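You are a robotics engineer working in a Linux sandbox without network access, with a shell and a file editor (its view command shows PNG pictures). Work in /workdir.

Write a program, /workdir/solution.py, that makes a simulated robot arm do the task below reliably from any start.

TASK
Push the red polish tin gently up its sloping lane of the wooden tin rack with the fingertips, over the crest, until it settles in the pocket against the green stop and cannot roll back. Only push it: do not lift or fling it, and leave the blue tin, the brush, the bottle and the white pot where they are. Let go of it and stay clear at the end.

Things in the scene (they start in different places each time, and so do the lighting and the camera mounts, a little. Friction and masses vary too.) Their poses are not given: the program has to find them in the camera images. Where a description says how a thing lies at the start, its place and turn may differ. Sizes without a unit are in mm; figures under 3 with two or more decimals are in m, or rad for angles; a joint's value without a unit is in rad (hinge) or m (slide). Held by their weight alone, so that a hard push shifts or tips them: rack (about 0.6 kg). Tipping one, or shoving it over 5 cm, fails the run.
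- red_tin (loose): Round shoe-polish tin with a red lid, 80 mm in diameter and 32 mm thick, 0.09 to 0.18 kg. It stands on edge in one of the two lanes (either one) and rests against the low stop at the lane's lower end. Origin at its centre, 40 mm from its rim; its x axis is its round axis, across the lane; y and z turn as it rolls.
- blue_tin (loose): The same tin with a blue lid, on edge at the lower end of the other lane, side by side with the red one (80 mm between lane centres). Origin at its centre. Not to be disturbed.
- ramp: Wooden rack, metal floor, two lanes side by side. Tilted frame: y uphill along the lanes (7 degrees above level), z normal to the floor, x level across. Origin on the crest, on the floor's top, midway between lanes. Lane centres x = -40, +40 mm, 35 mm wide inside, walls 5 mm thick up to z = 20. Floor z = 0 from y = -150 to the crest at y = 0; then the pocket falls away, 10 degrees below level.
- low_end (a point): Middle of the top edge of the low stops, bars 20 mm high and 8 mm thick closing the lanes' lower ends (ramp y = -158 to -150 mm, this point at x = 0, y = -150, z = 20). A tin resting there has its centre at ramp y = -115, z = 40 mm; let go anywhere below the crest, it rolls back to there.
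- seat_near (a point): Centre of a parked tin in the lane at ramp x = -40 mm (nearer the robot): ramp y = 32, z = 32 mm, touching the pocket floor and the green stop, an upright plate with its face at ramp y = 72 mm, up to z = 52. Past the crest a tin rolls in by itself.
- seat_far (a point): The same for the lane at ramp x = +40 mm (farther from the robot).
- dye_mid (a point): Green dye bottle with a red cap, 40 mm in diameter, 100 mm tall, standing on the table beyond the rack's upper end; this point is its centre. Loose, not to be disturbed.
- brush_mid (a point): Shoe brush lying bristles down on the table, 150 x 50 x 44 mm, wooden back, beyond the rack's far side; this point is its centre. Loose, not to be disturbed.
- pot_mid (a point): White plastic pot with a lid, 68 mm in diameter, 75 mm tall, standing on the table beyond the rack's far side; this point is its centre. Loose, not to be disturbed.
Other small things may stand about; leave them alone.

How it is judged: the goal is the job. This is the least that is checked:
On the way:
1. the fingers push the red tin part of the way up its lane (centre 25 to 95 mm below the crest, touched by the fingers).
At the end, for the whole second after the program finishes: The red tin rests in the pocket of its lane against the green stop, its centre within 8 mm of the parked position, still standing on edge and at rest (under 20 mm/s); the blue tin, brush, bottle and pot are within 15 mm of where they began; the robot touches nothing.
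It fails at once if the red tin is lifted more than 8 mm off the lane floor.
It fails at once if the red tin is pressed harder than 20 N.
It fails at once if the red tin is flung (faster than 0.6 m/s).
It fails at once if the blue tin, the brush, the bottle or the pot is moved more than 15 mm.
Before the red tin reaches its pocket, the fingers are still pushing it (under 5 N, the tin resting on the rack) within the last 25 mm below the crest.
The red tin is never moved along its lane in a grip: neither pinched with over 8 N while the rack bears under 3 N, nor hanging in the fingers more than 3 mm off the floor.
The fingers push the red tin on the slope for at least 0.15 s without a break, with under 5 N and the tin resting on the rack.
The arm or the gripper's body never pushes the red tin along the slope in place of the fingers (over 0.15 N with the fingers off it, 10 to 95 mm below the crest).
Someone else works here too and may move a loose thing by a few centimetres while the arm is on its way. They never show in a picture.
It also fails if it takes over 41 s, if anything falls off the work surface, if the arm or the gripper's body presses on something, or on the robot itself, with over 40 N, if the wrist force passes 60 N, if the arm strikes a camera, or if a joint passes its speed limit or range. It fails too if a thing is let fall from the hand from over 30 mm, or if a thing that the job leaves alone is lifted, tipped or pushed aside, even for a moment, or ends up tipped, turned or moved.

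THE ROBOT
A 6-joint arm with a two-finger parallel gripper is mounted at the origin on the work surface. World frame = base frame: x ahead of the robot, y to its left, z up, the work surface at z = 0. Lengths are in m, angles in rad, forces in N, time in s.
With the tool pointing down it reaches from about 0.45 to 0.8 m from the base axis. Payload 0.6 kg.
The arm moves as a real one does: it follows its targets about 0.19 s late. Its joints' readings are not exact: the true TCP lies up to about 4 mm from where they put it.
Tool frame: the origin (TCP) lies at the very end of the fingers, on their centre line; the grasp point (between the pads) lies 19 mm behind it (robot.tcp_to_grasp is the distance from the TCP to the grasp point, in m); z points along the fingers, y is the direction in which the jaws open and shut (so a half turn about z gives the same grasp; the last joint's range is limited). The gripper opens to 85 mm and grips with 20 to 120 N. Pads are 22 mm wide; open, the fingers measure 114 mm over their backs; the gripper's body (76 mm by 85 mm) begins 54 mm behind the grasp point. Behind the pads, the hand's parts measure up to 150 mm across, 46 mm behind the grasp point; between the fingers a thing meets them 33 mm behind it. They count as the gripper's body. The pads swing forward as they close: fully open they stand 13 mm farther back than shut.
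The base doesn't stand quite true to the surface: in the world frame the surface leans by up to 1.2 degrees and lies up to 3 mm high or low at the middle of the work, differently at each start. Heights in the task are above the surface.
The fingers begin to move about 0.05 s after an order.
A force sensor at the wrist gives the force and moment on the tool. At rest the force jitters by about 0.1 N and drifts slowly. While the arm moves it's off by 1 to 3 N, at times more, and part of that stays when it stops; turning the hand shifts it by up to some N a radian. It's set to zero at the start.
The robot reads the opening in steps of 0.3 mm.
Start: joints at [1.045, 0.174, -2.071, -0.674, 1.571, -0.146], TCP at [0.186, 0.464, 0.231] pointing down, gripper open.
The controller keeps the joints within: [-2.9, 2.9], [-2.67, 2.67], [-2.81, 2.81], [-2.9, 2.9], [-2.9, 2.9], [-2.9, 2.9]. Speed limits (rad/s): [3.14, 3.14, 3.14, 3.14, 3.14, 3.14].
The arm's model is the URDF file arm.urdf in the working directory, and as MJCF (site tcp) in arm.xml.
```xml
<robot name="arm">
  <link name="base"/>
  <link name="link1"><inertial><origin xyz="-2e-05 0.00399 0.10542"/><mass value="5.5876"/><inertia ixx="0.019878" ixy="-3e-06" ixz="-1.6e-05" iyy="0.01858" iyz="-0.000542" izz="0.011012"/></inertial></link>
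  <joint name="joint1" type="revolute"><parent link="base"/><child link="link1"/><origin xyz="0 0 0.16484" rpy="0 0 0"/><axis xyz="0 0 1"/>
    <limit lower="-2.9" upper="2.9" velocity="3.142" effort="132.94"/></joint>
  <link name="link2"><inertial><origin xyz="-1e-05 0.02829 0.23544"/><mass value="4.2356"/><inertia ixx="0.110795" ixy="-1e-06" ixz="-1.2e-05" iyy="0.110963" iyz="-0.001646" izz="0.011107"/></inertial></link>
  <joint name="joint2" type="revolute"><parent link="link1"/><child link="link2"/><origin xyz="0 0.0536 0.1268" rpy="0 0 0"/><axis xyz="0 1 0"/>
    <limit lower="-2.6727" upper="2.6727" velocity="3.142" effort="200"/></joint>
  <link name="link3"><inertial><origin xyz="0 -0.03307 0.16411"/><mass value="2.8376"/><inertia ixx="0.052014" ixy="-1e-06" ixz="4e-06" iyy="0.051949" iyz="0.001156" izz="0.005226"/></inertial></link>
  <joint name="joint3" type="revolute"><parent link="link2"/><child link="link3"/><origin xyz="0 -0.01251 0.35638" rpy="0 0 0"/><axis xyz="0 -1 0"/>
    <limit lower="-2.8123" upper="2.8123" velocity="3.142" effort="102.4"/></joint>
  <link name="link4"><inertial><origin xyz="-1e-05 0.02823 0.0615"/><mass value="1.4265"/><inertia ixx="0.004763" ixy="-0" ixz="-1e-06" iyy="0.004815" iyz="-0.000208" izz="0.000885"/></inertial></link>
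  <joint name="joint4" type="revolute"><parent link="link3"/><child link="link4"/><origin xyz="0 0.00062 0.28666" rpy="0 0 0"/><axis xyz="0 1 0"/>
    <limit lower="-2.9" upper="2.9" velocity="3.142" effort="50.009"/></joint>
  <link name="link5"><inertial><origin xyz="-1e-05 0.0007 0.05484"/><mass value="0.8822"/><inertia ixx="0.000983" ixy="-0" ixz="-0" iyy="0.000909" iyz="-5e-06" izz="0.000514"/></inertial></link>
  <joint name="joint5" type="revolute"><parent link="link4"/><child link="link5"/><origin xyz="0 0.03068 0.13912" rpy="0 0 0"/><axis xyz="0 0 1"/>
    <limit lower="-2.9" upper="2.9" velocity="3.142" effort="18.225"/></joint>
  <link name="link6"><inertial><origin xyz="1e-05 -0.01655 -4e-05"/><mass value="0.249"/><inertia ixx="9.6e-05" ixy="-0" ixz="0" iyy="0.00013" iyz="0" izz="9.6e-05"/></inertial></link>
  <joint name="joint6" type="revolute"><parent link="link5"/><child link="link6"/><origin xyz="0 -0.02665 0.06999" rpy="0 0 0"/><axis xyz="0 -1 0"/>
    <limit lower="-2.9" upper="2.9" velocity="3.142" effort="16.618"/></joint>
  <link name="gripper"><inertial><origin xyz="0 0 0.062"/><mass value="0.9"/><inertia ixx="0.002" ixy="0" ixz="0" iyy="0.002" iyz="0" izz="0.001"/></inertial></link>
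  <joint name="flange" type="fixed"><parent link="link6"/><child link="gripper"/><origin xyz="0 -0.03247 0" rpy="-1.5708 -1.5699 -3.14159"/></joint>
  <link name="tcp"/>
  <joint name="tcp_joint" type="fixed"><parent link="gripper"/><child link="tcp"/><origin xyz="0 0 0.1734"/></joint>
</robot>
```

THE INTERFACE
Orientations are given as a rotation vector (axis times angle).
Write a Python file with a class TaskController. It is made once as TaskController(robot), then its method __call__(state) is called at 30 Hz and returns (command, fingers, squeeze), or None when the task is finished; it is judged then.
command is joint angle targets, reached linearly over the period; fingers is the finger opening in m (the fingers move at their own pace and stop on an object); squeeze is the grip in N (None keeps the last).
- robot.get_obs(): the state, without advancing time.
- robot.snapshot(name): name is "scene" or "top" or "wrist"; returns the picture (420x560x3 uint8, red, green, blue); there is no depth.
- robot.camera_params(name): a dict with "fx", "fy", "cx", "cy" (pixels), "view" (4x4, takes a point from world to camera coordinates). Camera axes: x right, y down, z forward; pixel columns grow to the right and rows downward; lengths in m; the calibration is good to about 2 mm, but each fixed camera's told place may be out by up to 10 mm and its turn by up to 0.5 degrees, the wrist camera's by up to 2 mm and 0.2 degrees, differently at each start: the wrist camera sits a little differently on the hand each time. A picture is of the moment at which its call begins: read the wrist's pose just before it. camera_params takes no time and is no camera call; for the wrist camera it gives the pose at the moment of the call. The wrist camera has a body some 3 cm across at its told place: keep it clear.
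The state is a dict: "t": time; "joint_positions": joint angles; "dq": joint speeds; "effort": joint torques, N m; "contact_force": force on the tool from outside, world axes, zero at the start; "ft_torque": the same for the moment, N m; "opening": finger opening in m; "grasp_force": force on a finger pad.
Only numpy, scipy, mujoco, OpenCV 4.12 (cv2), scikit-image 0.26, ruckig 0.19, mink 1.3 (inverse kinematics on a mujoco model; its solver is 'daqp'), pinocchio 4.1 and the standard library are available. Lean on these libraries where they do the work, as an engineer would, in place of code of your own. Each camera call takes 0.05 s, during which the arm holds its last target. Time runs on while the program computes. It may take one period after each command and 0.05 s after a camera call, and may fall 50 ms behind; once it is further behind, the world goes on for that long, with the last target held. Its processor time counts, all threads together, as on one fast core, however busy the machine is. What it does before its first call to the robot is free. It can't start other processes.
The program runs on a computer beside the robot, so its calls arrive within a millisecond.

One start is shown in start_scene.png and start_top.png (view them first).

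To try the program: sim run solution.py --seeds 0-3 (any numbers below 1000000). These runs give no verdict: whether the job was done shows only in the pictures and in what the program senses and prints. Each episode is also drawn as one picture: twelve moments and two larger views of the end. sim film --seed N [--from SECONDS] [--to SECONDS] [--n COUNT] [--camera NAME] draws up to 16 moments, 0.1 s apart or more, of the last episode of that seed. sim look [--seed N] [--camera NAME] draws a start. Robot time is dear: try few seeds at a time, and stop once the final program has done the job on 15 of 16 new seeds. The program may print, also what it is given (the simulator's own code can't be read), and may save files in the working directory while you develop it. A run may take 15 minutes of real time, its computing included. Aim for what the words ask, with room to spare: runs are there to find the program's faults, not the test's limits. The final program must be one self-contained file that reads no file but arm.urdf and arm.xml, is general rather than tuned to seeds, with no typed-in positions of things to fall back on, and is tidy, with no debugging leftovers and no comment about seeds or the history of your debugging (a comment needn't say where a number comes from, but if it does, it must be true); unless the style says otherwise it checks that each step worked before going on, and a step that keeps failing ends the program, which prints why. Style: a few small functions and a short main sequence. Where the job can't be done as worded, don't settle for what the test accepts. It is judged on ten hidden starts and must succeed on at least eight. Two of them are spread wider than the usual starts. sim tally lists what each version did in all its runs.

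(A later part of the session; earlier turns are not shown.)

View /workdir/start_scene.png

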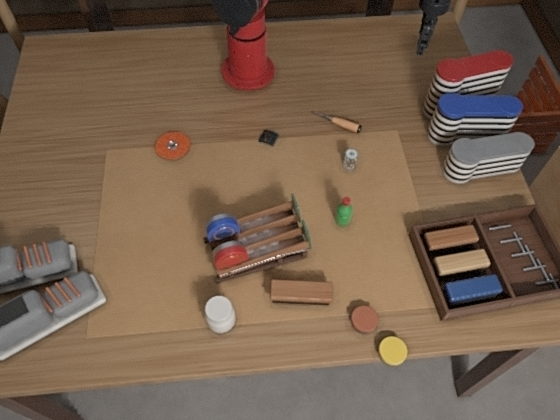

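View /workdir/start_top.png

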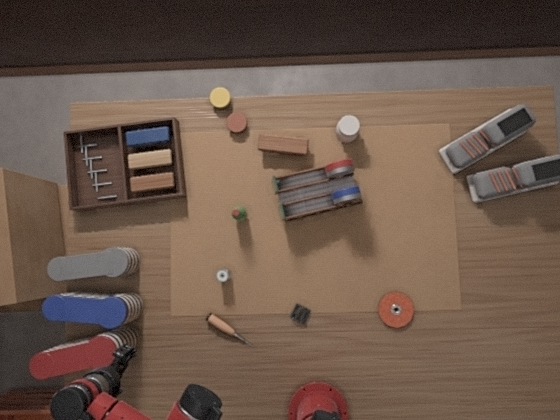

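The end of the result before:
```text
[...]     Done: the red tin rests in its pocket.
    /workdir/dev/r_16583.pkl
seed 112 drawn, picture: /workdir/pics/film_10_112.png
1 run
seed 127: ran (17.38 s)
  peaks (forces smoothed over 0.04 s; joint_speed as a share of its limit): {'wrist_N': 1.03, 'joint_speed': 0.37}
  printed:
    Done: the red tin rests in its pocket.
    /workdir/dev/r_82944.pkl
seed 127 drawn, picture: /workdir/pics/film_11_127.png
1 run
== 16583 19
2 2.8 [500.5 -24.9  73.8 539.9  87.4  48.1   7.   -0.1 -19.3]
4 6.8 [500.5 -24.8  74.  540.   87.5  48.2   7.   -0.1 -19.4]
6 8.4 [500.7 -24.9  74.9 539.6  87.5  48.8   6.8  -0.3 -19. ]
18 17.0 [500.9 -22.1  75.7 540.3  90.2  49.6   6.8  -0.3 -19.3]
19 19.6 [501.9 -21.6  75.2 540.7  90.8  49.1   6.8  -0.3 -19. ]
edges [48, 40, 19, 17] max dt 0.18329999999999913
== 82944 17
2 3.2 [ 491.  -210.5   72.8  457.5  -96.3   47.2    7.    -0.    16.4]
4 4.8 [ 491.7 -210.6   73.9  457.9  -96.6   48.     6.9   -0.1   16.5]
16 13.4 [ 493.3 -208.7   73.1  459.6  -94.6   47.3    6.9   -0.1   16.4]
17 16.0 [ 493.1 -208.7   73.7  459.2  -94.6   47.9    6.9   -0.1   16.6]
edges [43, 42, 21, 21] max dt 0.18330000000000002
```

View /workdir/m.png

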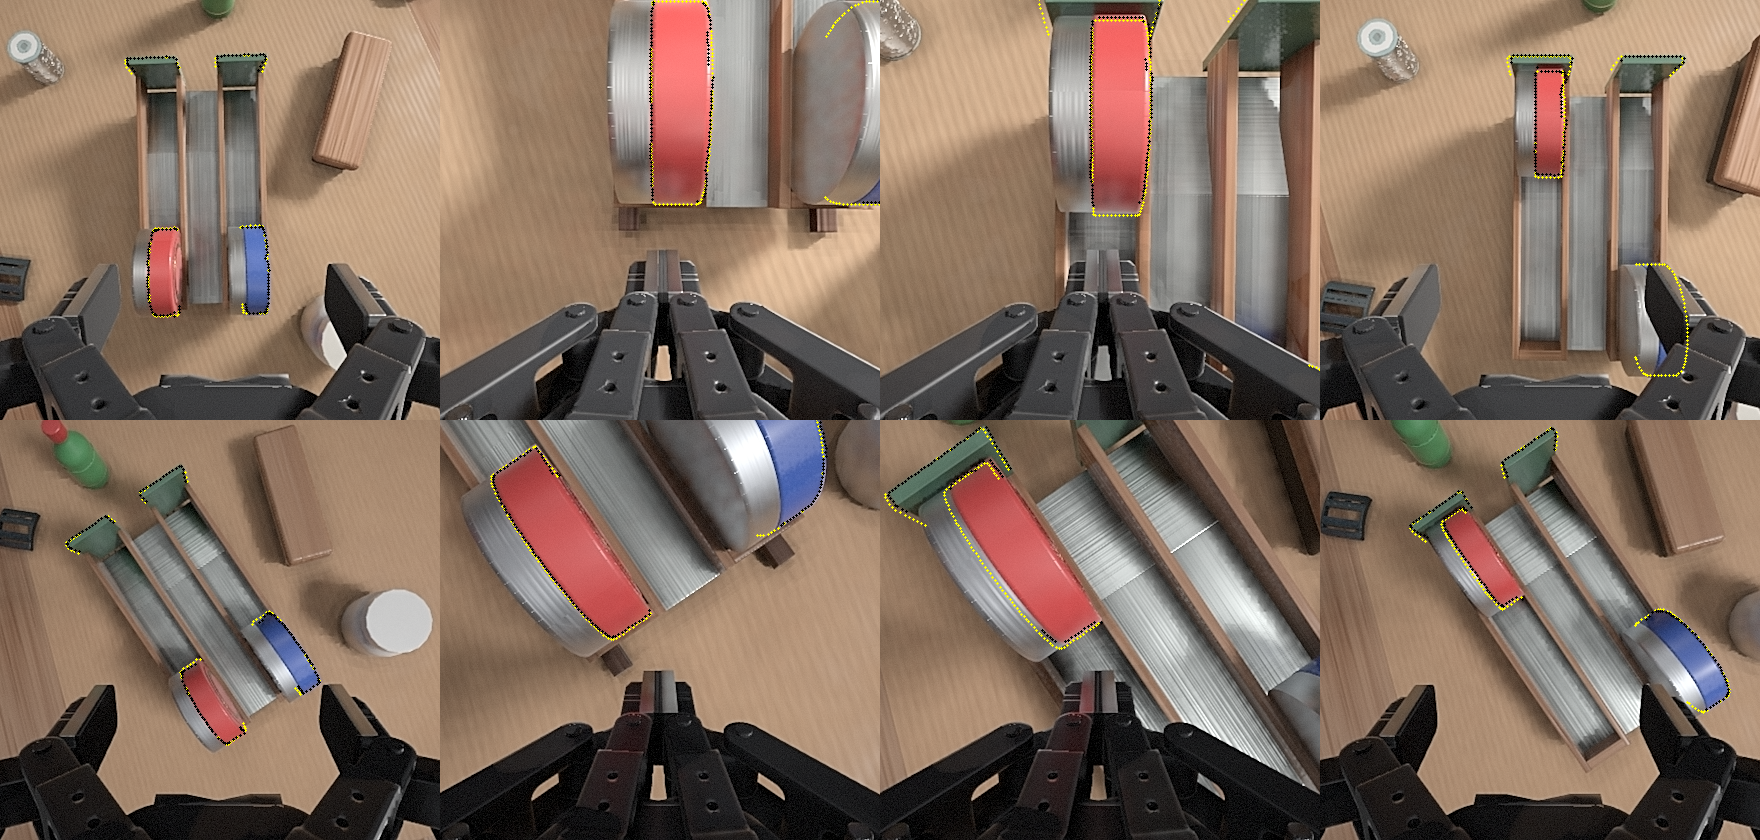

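```bash
cd /workdir; cat solution.py; sim tally
```

```text
"""Push the red polish tin up its lane and over the crest with the shut fingertips.

A fixed camera finds the pair of tins roughly. The wrist camera then gives the rack's pose,
by fitting the outlines of the two lids and the two green stops. Poses are 4x4 matrices;
`rack` is the pose of the ramp frame in the world. Lengths are in m.
"""
import collections
import contextlib
import itertools

import cv2
import mink
import mujoco
import numpy as np
from ruckig import InputParameter, Ruckig, Trajectory
from scipy.ndimage import map_coordinates
from scipy.optimize import least_squares
from scipy.spatial.transform import Rotation, Slerp

# The rack and the tins, in the ramp frame.
SLOPE = np.radians(7)
LANE_X = 0.040
TIN_RADIUS = 0.040
TIN_LOW = np.array([0, -0.115, 0.040])
TIN_SEAT = np.array([0, 0.032, 0.032])
LID_X = (-0.0025, 0.0165)       # the coloured part of a tin, about its centre
STOP_BOX = ((-0.0225, 0.0225), (0.072, 0.078), (0.0, 0.052))
HIDDEN_Z = 0.025                # the walls may hide what is lower
LID_HEIGHT = 0.10               # of the lids' visible part over the table; only starts the fit

# The hand, in the ramp frame.
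LEAN = np.radians(16)           # leaning back, so that only the fingertips meet the tin
MAX_SWING, MAX_TIP = np.radians([35, 8])
FAR_RANGE = (0.68, 0.76)        # distances from the base over which the outward tip grows
TIP_TO_CENTRE = 0.051           # from the TCP to the centre of the tin it pushes
SURVEY_YZ = (-0.085, 0.205)
HOVER_YZ = (-0.185, 0.110)
BEHIND_YZ = (-0.185, 0.033)
PUSH_Z = 0.029                  # above the walls but below the tin's axis, where it rolls freely
RELEASE_Y = 0.018               # tin's centre at the end of the push: past the crest, short of the stop
CLEAR_YZ = (-0.055, 0.150)
CLEAR_HEIGHT = 0.16             # over the table

PERIOD = 1 / 30
SETTLE_TIME = 0.5
OPEN, SHUT, SQUEEZE = 0.085, 0.0, 20.0
TRAVEL_SPEED, NEAR_SPEED, PUSH_SPEED = 0.35, 0.08, 0.035
FORCE_LIMIT = 6.0               # N; the sensor itself is off by up to 3 N in motion
SEAT_TOLERANCE = 0.005
ATTEMPTS = 4
LAST_ATTEMPT_TIME = 23.0        # s; a later attempt would not finish in time


class StepFailed(Exception):
    """A step did not work; the message says why."""


# ---------------------------------------------------------------- geometry

def pose(position, rotation=Rotation.identity()):
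    matrix = np.eye(4)
    matrix[:3, :3], matrix[:3, 3] = rotation.as_matrix(), position
    return matrix


def transform(matrix, points):
    return points @ matrix[:3, :3].T + matrix[:3, 3]


def hand_pose(rack, x, y, z):
    """TCP at a ramp point, jaws across the lane, wrist camera on the uphill side.

    Leaning away from the base costs the arm much reach, so the hand is swung towards the
    tangent when the lane points inwards, and is tipped a little outwards for a far rack.
    """
    low_end, uphill = transform(rack, TIN_LOW)[:2], rack[:2, 1]
    distance = np.linalg.norm(low_end)
    inwards = np.arcsin(-uphill @ low_end / distance)
    swing = np.clip(inwards - np.radians(5), 0, MAX_SWING)
    tip = np.interp(distance, FAR_RANGE, [0, MAX_TIP])
    down = Rotation.from_matrix([[0, 1, 0], [1, 0, 0], [0, 0, -1]])
    return rack @ pose([x, y, z], Rotation.from_euler("xyz", [LEAN, -tip, -swing]) * down)


def lid_shape(lane, centre):
    angles = np.linspace(0, 2 * np.pi, 48, endpoint=False)
    return centre + [(lane + x, TIN_RADIUS * np.cos(a), TIN_RADIUS * np.sin(a))
                     for x in LID_X for a in angles]


def lids(lane):
    """Both lids at the low end, the red one in `lane`, as convex parts: (colour, vertices)."""
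    return [("red", lid_shape(lane, TIN_LOW)), ("blue", lid_shape(-lane, TIN_LOW))]


def stops():
    corners = np.array(list(itertools.product(*STOP_BOX)))
    return [("green", corners + [x, 0, 0]) for x in (-LANE_X, LANE_X)]


# ---------------------------------------------------------------- vision

class View:
    """One picture, as maps of how red, blue and green it is, with its camera's geometry."""

    def __init__(self, robot, camera):
        params = robot.camera_params(camera)
        image = cv2.GaussianBlur(robot.snapshot(camera).astype(np.float32), (3, 3), 0)
        self.from_world = np.array(params["view"])
        self.focal = np.array([params["fx"], params["fy"]])
        self.centre = np.array([params["cx"], params["cy"]])
        r, g, b = cv2.split(image)
        self.brightness = (r + g + b) / 3
        excess = {"red": r - g - 1.5 * abs(g - b), "blue": 1.5 * (b - g), "green": 3 * (g - r) + 30}
        self.colour = {name: np.clip(value / (self.brightness + 25), 0, 0.8)
                       for name, value in excess.items()}

    def project(self, points):
        local = transform(self.from_world, points)
        return local[:, :2] / local[:, 2:] * self.focal + self.centre

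    def mask(self, colour):
        coloured = (self.colour[colour] > 0.35) & (self.brightness > 30)
        return cv2.morphologyEx(np.uint8(coloured), cv2.MORPH_CLOSE, np.ones((5, 5)))

    def lid_sized_blobs(self, colour):
        """World positions of the patches of a colour that could be a lid."""
        _, _, stats, centroids = cv2.connectedComponentsWithStats(self.mask(colour))
        to_world = np.linalg.inv(self.from_world)
        for pixels, centroid in zip(stats[1:, cv2.CC_STAT_AREA], centroids[1:]):
            ray = to_world[:3, :3] @ [*(centroid - self.centre) / self.focal, 1]
            depth = (LID_HEIGHT - to_world[2, 3]) / ray[2]
            if 3e-4 < pixels * depth ** 2 / self.focal.prod() < 6e-3:
                yield to_world[:3, 3] + depth * ray


def guess_rack(view):
    """Rough rack pose and the red tin's lane, from two lids a lane apart; None if there are none."""
    pairs = [(abs(np.linalg.norm(red - blue) - 2 * LANE_X), red, blue) for red, blue
             in itertools.product(view.lid_sized_blobs("red"), view.lid_sized_blobs("blue"))]
    error, red, blue = min(pairs, key=lambda pair: pair[0], default=(np.inf, None, None))
    if error > 0.025:
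        return None
    side = np.sign(red[0] - blue[0])
    across = side * (red - blue)
    turn = Rotation.from_euler("xz", [SLOPE, np.arctan2(across[1], across[0])])
    between_lids = TIN_LOW + [np.mean(LID_X), 0, TIN_RADIUS / 2]
    return pose((red + blue) / 2 - turn.apply(between_lids), turn), side * LANE_X


def outline(view, rack, vertices):
    """Ramp points along a convex part's silhouette, and its outward normals in the picture."""
    pixels = view.project(transform(rack, vertices))
    hull = cv2.convexHull(pixels.astype(np.float32), returnPoints=False).ravel()
    points, normals = [], []
    for i, j in zip(hull, np.roll(hull, -1)):
        du, dv = pixels[j] - pixels[i]
        length = np.hypot(du, dv)
        count = int(length / 4 + 0.75)
        for k in range(count):
            points.append(vertices[i] + (k + 0.5) / count * (vertices[j] - vertices[i]))
            normals.append([dv / length, -du / length])
    points, normals = np.reshape(points, (-1, 3)), np.reshape(normals, (-1, 2))
    visible = points[:, 2] > HIDDEN_Z
    return points[visible], normals[visible]


def match_edges(view, rack, part, reach):
    """Find where a part's colour ends within `reach` pixels of its expected outline."""
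    colour, vertices = part
    points, normals = outline(view, rack, vertices)
    steps = np.arange(-reach, reach + 0.25, 0.5)
    lines = view.project(transform(rack, points))[:, None] + steps[:, None] * normals[:, None]

    def sample(image, outward):
        u, v = np.moveaxis(lines + outward * normals[:, None], 2, 0)
        return map_coordinates(image, [v, u], order=1)

    drop = sample(view.colour[colour], -1.5) - sample(view.colour[colour], 1.5)
    drop[sample(view.brightness, 4) < 30] = 0      # the black fingers, or outside the picture
    found = drop.max(axis=1) > 0.18
    edges = lines[np.arange(len(lines)), drop.argmax(axis=1)]
    return points[found], normals[found], edges[found]


def fit(views, rack, parts, reaches, lean=0.01, turn=0.3, rise=0.05):
    """Move `rack` until the parts' outlines lie on the edges seen in the views.

    `lean`, `turn` and `rise` say how far its tilt, heading and height are likely to be off.
    """
    spread = np.array([0.05, 0.05, rise, lean, lean, turn])

    def moved(change):
        return pose(rack[:3, 3] + change[:3],
                    Rotation.from_rotvec(change[3:]) * Rotation.from_matrix(rack[:3, :3]))

    def residuals(change, matches):
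        trial = moved(change)
        gaps = [((view.project(transform(trial, points)) - edges) * normals).sum(axis=1)
                for view, points, normals, edges in matches]
        return np.r_[np.arcsinh(np.concatenate(gaps)), 3 * change / spread]

    change = np.zeros(6)
    for reach in reaches:
        matches = [(view, *match_edges(view, moved(change), part, reach))
                   for view in views for part in parts]
        change = least_squares(residuals, change, args=(matches,), x_scale=spread, max_nfev=12).x
    return moved(change)


def edges_agree(view, rack, part):
    """Whether a good stretch of a part's outline is where `rack` puts it."""
    return len(match_edges(view, rack, part, 1.5)[0]) >= 8


def lid_in_place(view, rack, part):
    """Whether a lid right below the camera fills its expected silhouette without spilling out."""
    colour, vertices = part
    hull = cv2.convexHull(np.int32(np.round(view.project(transform(rack, vertices)))))
    outside = cv2.fillConvexPoly(np.ones(view.brightness.shape, np.uint8), hull, 0)
    distance = cv2.distanceTransform(outside, cv2.DIST_L2, 3)
    _, patches = cv2.connectedComponents(view.mask(colour))
    inside = patches[(outside == 0) & (patches > 0)]
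    spill = np.count_nonzero(np.isin(patches[distance > 14], np.unique(inside)))
    return inside.size > 0.5 * np.count_nonzero(outside == 0) and spill < 0.05 * inside.size


def is_parked(view, rack, lane):
    """Whether the red tin is seen in its pocket, against the stop."""
    lid = ("red", lid_shape(lane, TIN_SEAT))
    seen = fit([view], rack, [lid], (25, 10, 4), lean=0.001, turn=0.01, rise=0.001)
    offset = transform(np.linalg.inv(rack), seen[:3, 3])
    return (offset[1] > -SEAT_TOLERANCE and np.linalg.norm(offset) < 2 * SEAT_TOLERANCE
            and lid_in_place(view, seen, lid))


def find_rack(robot, cameras):
    """The first of the cameras' views that shows both tins, with a rough rack pose and the lane."""
    for camera in cameras:
        view = View(robot, camera)
        if guess := guess_rack(view):
            return view, *guess
    raise StepFailed(f"no red and blue tin side by side in the {' or '.join(cameras)} picture")


# ---------------------------------------------------------------- motion

class Arm:
    """Straight TCP moves, as generators of one command per period."""

    def __init__(self, robot):
        self.robot = robot
        self.target = mink.Configuration(mujoco.MjModel.from_xml_path("arm.xml"))
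        self.task = mink.FrameTask("tcp", "site", position_cost=1.0, orientation_cost=0.3)
        self.limits = [mink.ConfigurationLimit(self.target.model, min_distance_from_limits=0.05)]
        self.target.update(robot.get_obs()["joint_positions"])
        self.fingers = OPEN

    def tcp(self):
        return self.target.get_transform_frame_to_world("tcp", "site").as_matrix()

    def hold(self, seconds):
        for _ in range(round(seconds / PERIOD)):
            yield self.target.q, self.fingers, SQUEEZE

    def aim(self, goal):
        self.task.set_target(mink.SE3.from_matrix(goal))
        for _ in range(3):
            step = mink.solve_ik(self.target, [self.task], 1.0, "daqp", damping=1e-4, limits=self.limits)
            self.target.integrate_inplace(step, min(1.0, 0.025 / (abs(step).max() + 1e-9)))
        if np.linalg.norm(self.tcp()[:3, 3] - goal[:3, 3]) > 0.005:
            raise StepFailed("the hand's path is out of reach")

    def move(self, goal, speed, checks=(), settle=SETTLE_TIME):
        """Move to a pose, calling each of `checks` every period; they raise to stop the move."""
        start = self.tcp()
        shift = goal[:3, 3] - start[:3, 3]
        ends = Rotation.from_matrix([start[:3, :3], goal[:3, :3]])
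        length = max(np.linalg.norm(shift), 0.3 * (ends[0].inv() * ends[1]).magnitude(), 1e-4)
        request, profile, turn = InputParameter(1), Trajectory(1), Slerp([0, 1], ends)
        request.target_position, request.max_velocity = [length], [speed]
        request.max_acceleration, request.max_jerk = [2.5 * speed], [15 * speed]
        Ruckig(1).calculate(request, profile)
        for t in np.arange(PERIOD, profile.duration + settle + PERIOD, PERIOD):
            for check in checks:
                check()
            share = np.clip(profile.at_time(t)[0][0] / length, 0, 1)
            self.aim(pose(start[:3, 3] + share * shift, turn(share)))
            yield from self.hold(PERIOD)

    def rise(self):
        """Lift the hand straight up, as far as it reaches, and open it once it is clear."""
        goal = self.tcp()
        goal[2, 3] = max(goal[2, 3], CLEAR_HEIGHT)
        with contextlib.suppress(StepFailed):
            yield from self.move(goal, 2 * NEAR_SPEED, settle=0.2)
            self.fingers = OPEN


def force_check(robot):
    """A check that fails once the hand is pressed harder than a gentle push would."""
    at_rest = robot.get_obs()["contact_force"]
    recent = collections.deque([np.zeros(3)] * 3, maxlen=3)

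    def check():
        recent.append(robot.get_obs()["contact_force"] - at_rest)
        force = np.linalg.norm(np.mean(recent, axis=0))
        if force > FORCE_LIMIT:
            raise StepFailed(f"the hand met a force of {force:.1f} N")
    return check


def tin_check(robot, rack, lane):
    """A check that looks every few periods, and fails if the red tin has been moved."""
    periods, red_lid = itertools.count(), lids(lane)[0]

    def check():
        if next(periods) % 6 == 0 and not lid_in_place(View(robot, "wrist"), rack, red_lid):
            raise StepFailed("the red tin is no longer where it was measured")
    return check


# ---------------------------------------------------------------- the job

def survey(robot, arm, rack):
    """Look down on the whole rack; returns the view, the rack's pose and the red tin's lane."""
    for _ in range(3):
        yield from arm.move(hand_pose(rack, 0, *SURVEY_YZ), TRAVEL_SPEED)
        view, rack, lane = find_rack(robot, ("wrist",))
        parts = lids(lane) + stops()
        rack = fit([view], rack, parts, (25, 15, 8, 4, 3))
        if all(edges_agree(view, rack, part) for part in parts):
            return view, rack, lane
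    raise StepFailed("the tins and the green stops do not match the rack's shape")


def approach(robot, arm, overview, rack, lane):
    """Lower the shut fingers behind the red tin; returns the rack's pose, refined on the way."""
    arm.fingers = SHUT
    yield from arm.move(hand_pose(rack, lane, *HOVER_YZ), TRAVEL_SPEED)
    tin_check(robot, rack, lane)()
    rack = fit([overview, View(robot, "wrist")], rack, lids(lane) + stops(), (8, 4, 3))
    yield from arm.move(hand_pose(rack, lane, *BEHIND_YZ), NEAR_SPEED,
                        [force_check(robot), tin_check(robot, rack, lane)])
    return rack


def push(robot, arm, rack, lane):
    """Roll the tin over the crest and see it settle; failing that, ease it back down."""
    try:
        for centre_y in (RELEASE_Y, TIN_SEAT[1] - 0.004):
            goal = hand_pose(rack, lane, centre_y - TIP_TO_CENTRE, PUSH_Z)
            yield from arm.move(goal, PUSH_SPEED, [force_check(robot)], settle=1.0)
            if is_parked(View(robot, "wrist"), rack, lane):
                return
        raise StepFailed("the red tin did not settle against the green stop")
    except StepFailed:
        yield from arm.move(hand_pose(rack, lane, *BEHIND_YZ), NEAR_SPEED, settle=0.2)
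        raise


def withdraw(robot, arm, rack, lane):
    """Back away, open the hand and confirm that the tin stays parked."""
    yield from arm.move(hand_pose(rack, lane, *CLEAR_YZ), 2 * NEAR_SPEED, settle=0.2)
    arm.fingers = OPEN
    yield from arm.hold(1.0)
    if not is_parked(View(robot, "wrist"), rack, lane):
        raise StepFailed("the red tin is not seen in its pocket after letting go")


def job(robot, arm):
    rack = None
    for _ in range(ATTEMPTS):
        try:
            if rack is None:
                _, rack, _ = find_rack(robot, ("scene", "top"))
            overview, rack, lane = yield from survey(robot, arm, rack)
            rack = yield from approach(robot, arm, overview, rack, lane)
            yield from push(robot, arm, rack, lane)
            yield from withdraw(robot, arm, rack, lane)
            print("Done: the red tin rests in its pocket.")
            return
        except StepFailed as reason:
            print(f"Attempt failed: {reason}.")
            yield from arm.rise()
        if robot.get_obs()["t"] > LAST_ATTEMPT_TIME:
            break
    print("Giving up: no attempts or no time left.")


class TaskController:
    def __init__(self, robot):
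        self.commands = job(robot, Arm(robot))

    def __call__(self, state):
        return next(self.commands, None)
version 1, dev/probe0.py: 1 runs, on seeds 0; peak wrist force 0 N, highest fall 0 mm, largest shift of a thing to be left alone 0 mm
version 2, dev/probe1.py: 2 runs, on seeds 1,5; peak wrist force 0 N, highest fall 0 mm, largest shift of a thing to be left alone 0 mm
version 3, dev/logged.py: 2 runs, on seeds 0,115; peak wrist force 1 N, highest fall 0 mm, largest shift of a thing to be left alone 0 mm
version 4, dev/logged.py: 4 runs, on seeds 112,117,119,127; peak wrist force 1 N, highest fall 0 mm, largest shift of a thing to be left alone 0 mm
version 5, dev/inject.py: 1 runs, on seeds 112; peak wrist force 1 N, highest fall 0 mm, largest shift of a thing to be left alone 0 mm
version 6, dev/logged.py: 1 runs, on seeds 127; peak wrist force 1 N, highest fall 0 mm, largest shift of a thing to be left alone 0 mm
The program as it stands hasn't run.
```

```bash
cd /workdir; python - <<'E'
s=open('solution.py').read()
def rep(a,b,n=1):
    global s
    assert s.count(a)==n,a
    s=s.replace(a,b)
a=s.index('def find_rack');b=s.index('# ---------------------------------------------------------------- motion')
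s=s[:a]+'''def find_rack(robot):
    """Rough rack pose and the red tin's lane, from the first fixed camera that shows both tins."""
    for camera in ("scene", "top"):
        if guess := guess_rack(View(robot, camera)):
            return guess
    raise StepFailed("the cameras show no red and blue tin side by side")


'''+s[b:]
rep('''        view, rack, lane = find_rack(robot, ("wrist",))
''','''        view = View(robot, "wrist")
        rack, lane = guess_rack(view) or find_rack(robot)
''')
rep('_, rack, _ = find_rack(robot, ("scene", "top"))','rack, _ = find_rack(robot)')
rep("        self.robot = robot\n","")
rep("# N; the sensor itself is off by up to 3 N in motion","# N; the sensor itself is off by some 3 N in motion")
open('solution.py','w').write(s)
E
sim run solution.py --seeds 2000-2003
```

```text
seed 2000: ran (17.2 s)
  peaks (forces smoothed over 0.04 s; joint_speed as a share of its limit): {'wrist_N': 1.03, 'joint_speed': 0.35}
  printed:
    Done: the red tin rests in its pocket.
seed 2001: ran (17.35 s)
  peaks (forces smoothed over 0.04 s; joint_speed as a share of its limit): {'wrist_N': 1.01, 'joint_speed': 0.37}
  printed:
    Done: the red tin rests in its pocket.
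seed 2002: ran (16.95 s)
  peaks (forces smoothed over 0.04 s; joint_speed as a share of its limit): {'wrist_N': 1.04, 'joint_speed': 0.31}
  printed:
    Done: the red tin rests in its pocket.
seed 2003: ran (17.25 s)
  peaks (forces smoothed over 0.04 s; joint_speed as a share of its limit): {'wrist_N': 1.05, 'joint_speed': 0.36}
  printed:
    Done: the red tin rests in its pocket.
seed 2000 drawn, picture: /workdir/pics/film_15_2000.png
seed 2001 drawn, picture: /workdir/pics/film_15_2001.png
seed 2002 drawn, picture: /workdir/pics/film_15_2002.png
seed 2003 drawn, picture: /workdir/pics/film_15_2003.png
4 run
```

```bash
cd /workdir; sim run solution.py --seeds 2004-2009 | grep -v drawn; sim tally | tail -2
```

```text
seed 2004: ran (17.25 s)
  peaks (forces smoothed over 0.04 s; joint_speed as a share of its limit): {'wrist_N': 1.01, 'joint_speed': 0.36}
  printed:
    Done: the red tin rests in its pocket.
seed 2005: ran (17.45 s)
  peaks (forces smoothed over 0.04 s; joint_speed as a share of its limit): {'wrist_N': 1.03, 'joint_speed': 0.38}
  printed:
    Done: the red tin rests in its pocket.
seed 2006: ran (17.42 s)
  peaks (forces smoothed over 0.04 s; joint_speed as a share of its limit): {'wrist_N': 1.02, 'joint_speed': 0.34}
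  printed:
    Done: the red tin rests in its pocket.
seed 2007: ran (17.42 s)
  peaks (forces smoothed over 0.04 s; joint_speed as a share of its limit): {'wrist_N': 1.04, 'joint_speed': 0.35}
  printed:
    Done: the red tin rests in its pocket.
seed 2008: ran (17.32 s)
  peaks (forces smoothed over 0.04 s; joint_speed as a share of its limit): {'wrist_N': 1.04, 'joint_speed': 0.34}
  printed:
    Done: the red tin rests in its pocket.
seed 2009: ran (16.88 s)
  peaks (forces smoothed over 0.04 s; joint_speed as a share of its limit): {'wrist_N': 1.02, 'joint_speed': 0.37}
  printed:
    Done: the red tin rests in its pocket.
6 run
version 6, dev/logged.py: 1 runs, on seeds 127; peak wrist force 1 N, highest fall 0 mm, largest shift of a thing to be left alone 0 mm
version 7, solution.py as it stands: 10 runs, on seeds 2000-2009; peak wrist force 1 N, highest fall 0 mm, largest shift of a thing to be left alone 0 mm
```

```bash
cd /workdir; sim run solution.py --seeds 2010-2015 | grep -v drawn; sim tally | tail -1; python -c "
import cv2,glob,numpy as np
I=[cv2.resize(cv2.imread(glob.glob(f'pics/film_*_{s}.png')[0])[675:,:600],(480,360),interpolation=cv2.INTER_AREA) for s in range(2000,2016)]
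cv2.imwrite('m.png',np.vstack([np.hstack(I[i*4:i*4+4]) for i in range(4)]))"
```

View /workdir/m.png

```text
seed 2010: ran (16.95 s)
  peaks (forces smoothed over 0.04 s; joint_speed as a share of its limit): {'wrist_N': 1.02, 'joint_speed': 0.32}
  printed:
    Done: the red tin rests in its pocket.
seed 2011: ran (17.08 s)
  peaks (forces smoothed over 0.04 s; joint_speed as a share of its limit): {'wrist_N': 1.02, 'joint_speed': 0.38}
  printed:
    Done: the red tin rests in its pocket.
seed 2012: ran (16.98 s)
  peaks (forces smoothed over 0.04 s; joint_speed as a share of its limit): {'wrist_N': 1.03, 'joint_speed': 0.37}
  printed:
    Done: the red tin rests in its pocket.
seed 2013: ran (17.38 s)
  peaks (forces smoothed over 0.04 s; joint_speed as a share of its limit): {'wrist_N': 1.01, 'joint_speed': 0.37}
  printed:
    Done: the red tin rests in its pocket.
seed 2014: ran (17.15 s)
  peaks (forces smoothed over 0.04 s; joint_speed as a share of its limit): {'wrist_N': 1.02, 'joint_speed': 0.36}
  printed:
    Done: the red tin rests in its pocket.
seed 2015: ran (17.05 s)
  peaks (forces smoothed over 0.04 s; joint_speed as a share of its limit): {'wrist_N': 1.04, 'joint_speed': 0.37}
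  printed:
    Done: the red tin rests in its pocket.
6 run
version 7, solution.py as it stands: 16 runs, on seeds 2000-2015; peak wrist force 1 N, highest fall 0 mm, largest shift of a thing to be left alone 0 mm
```

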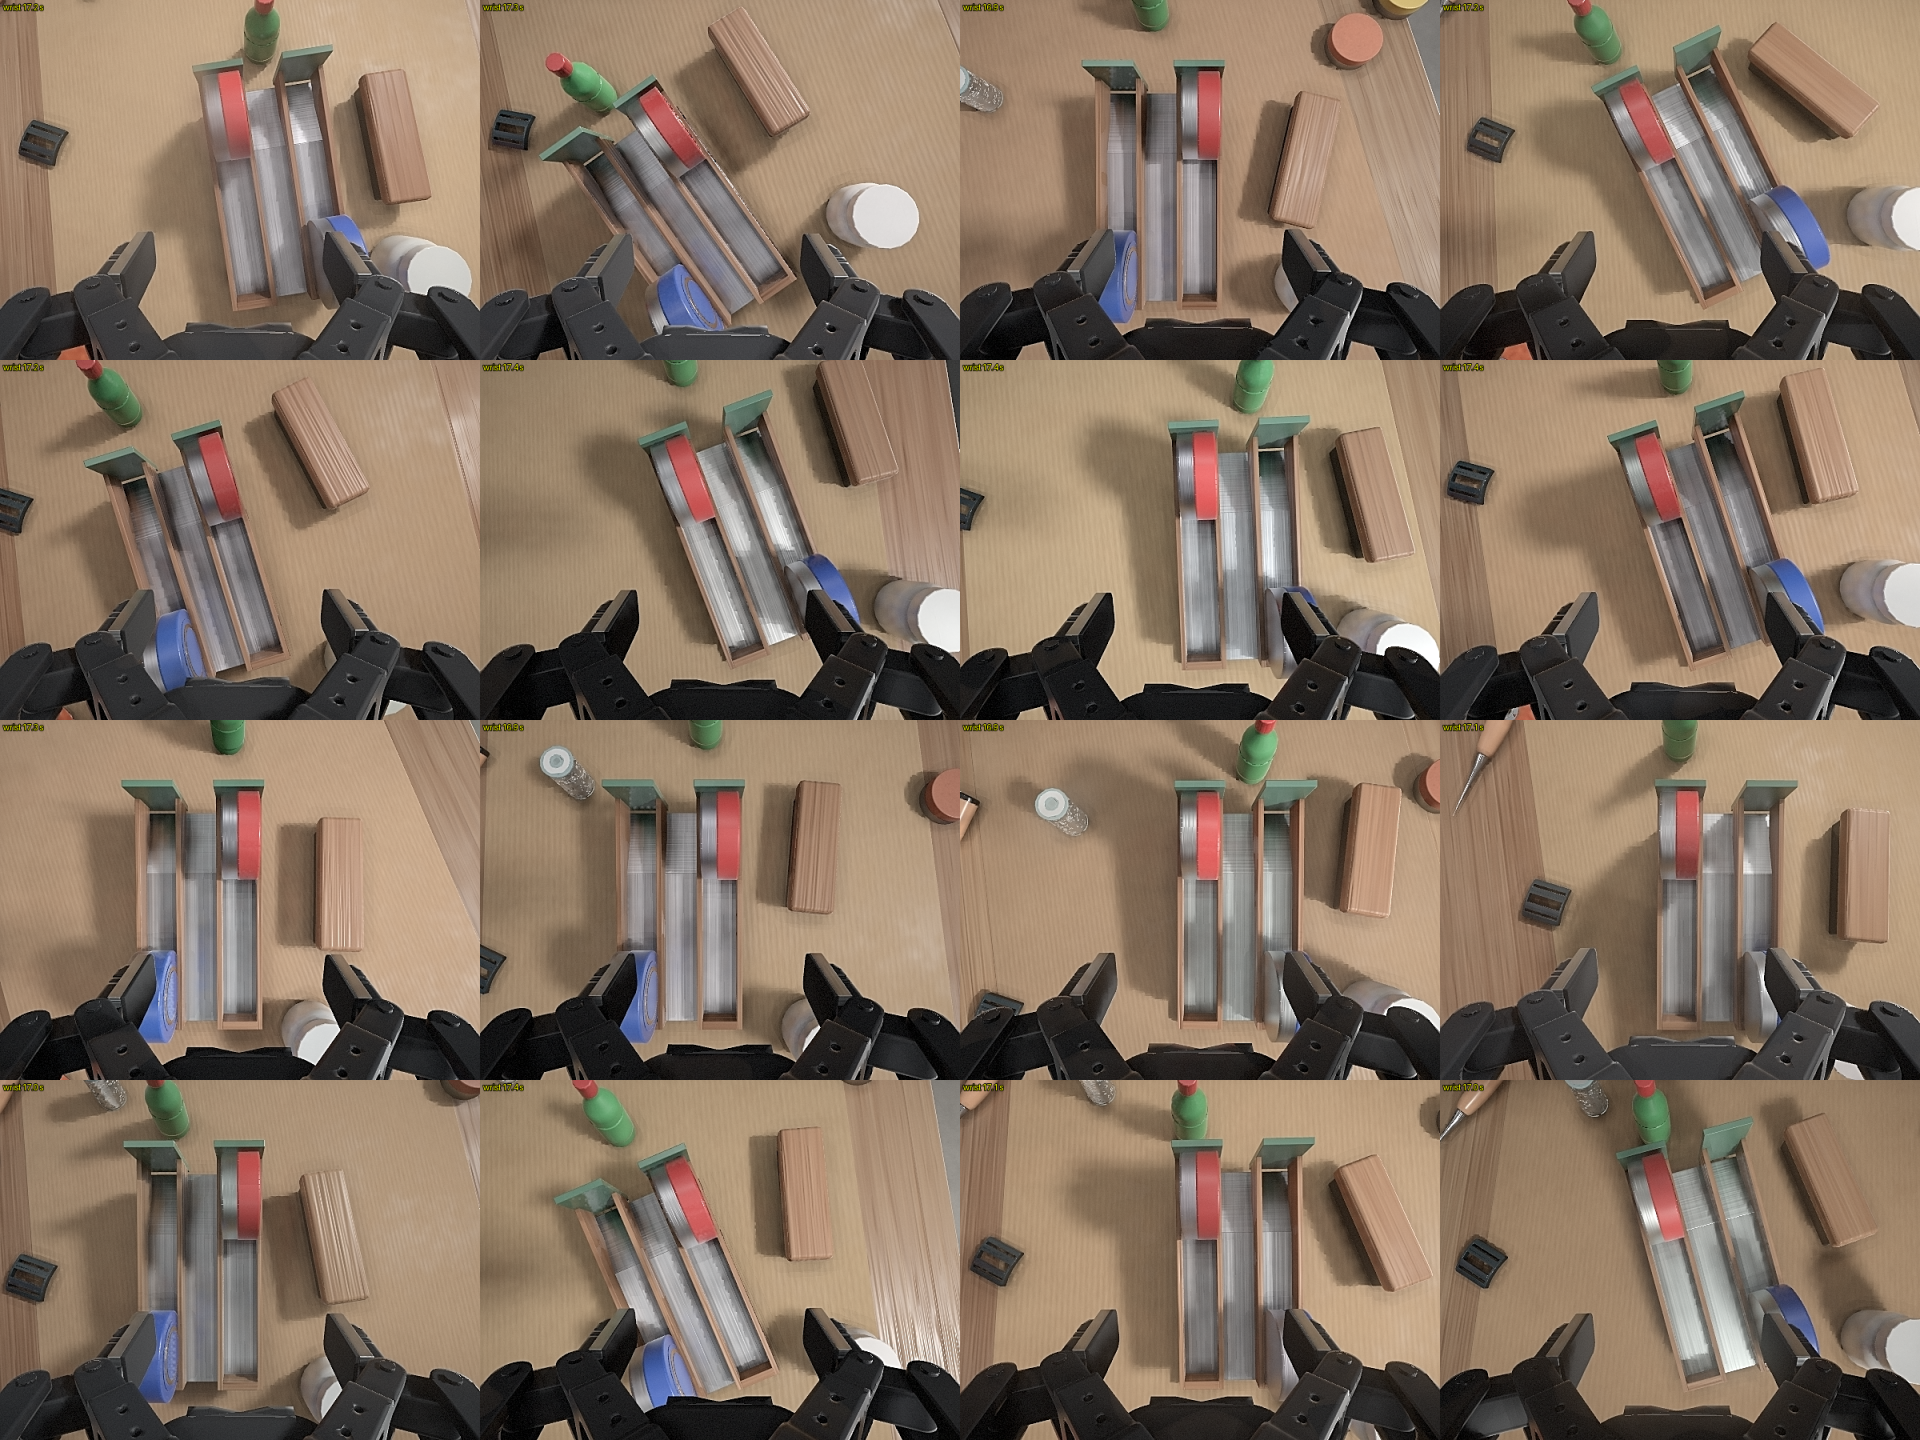

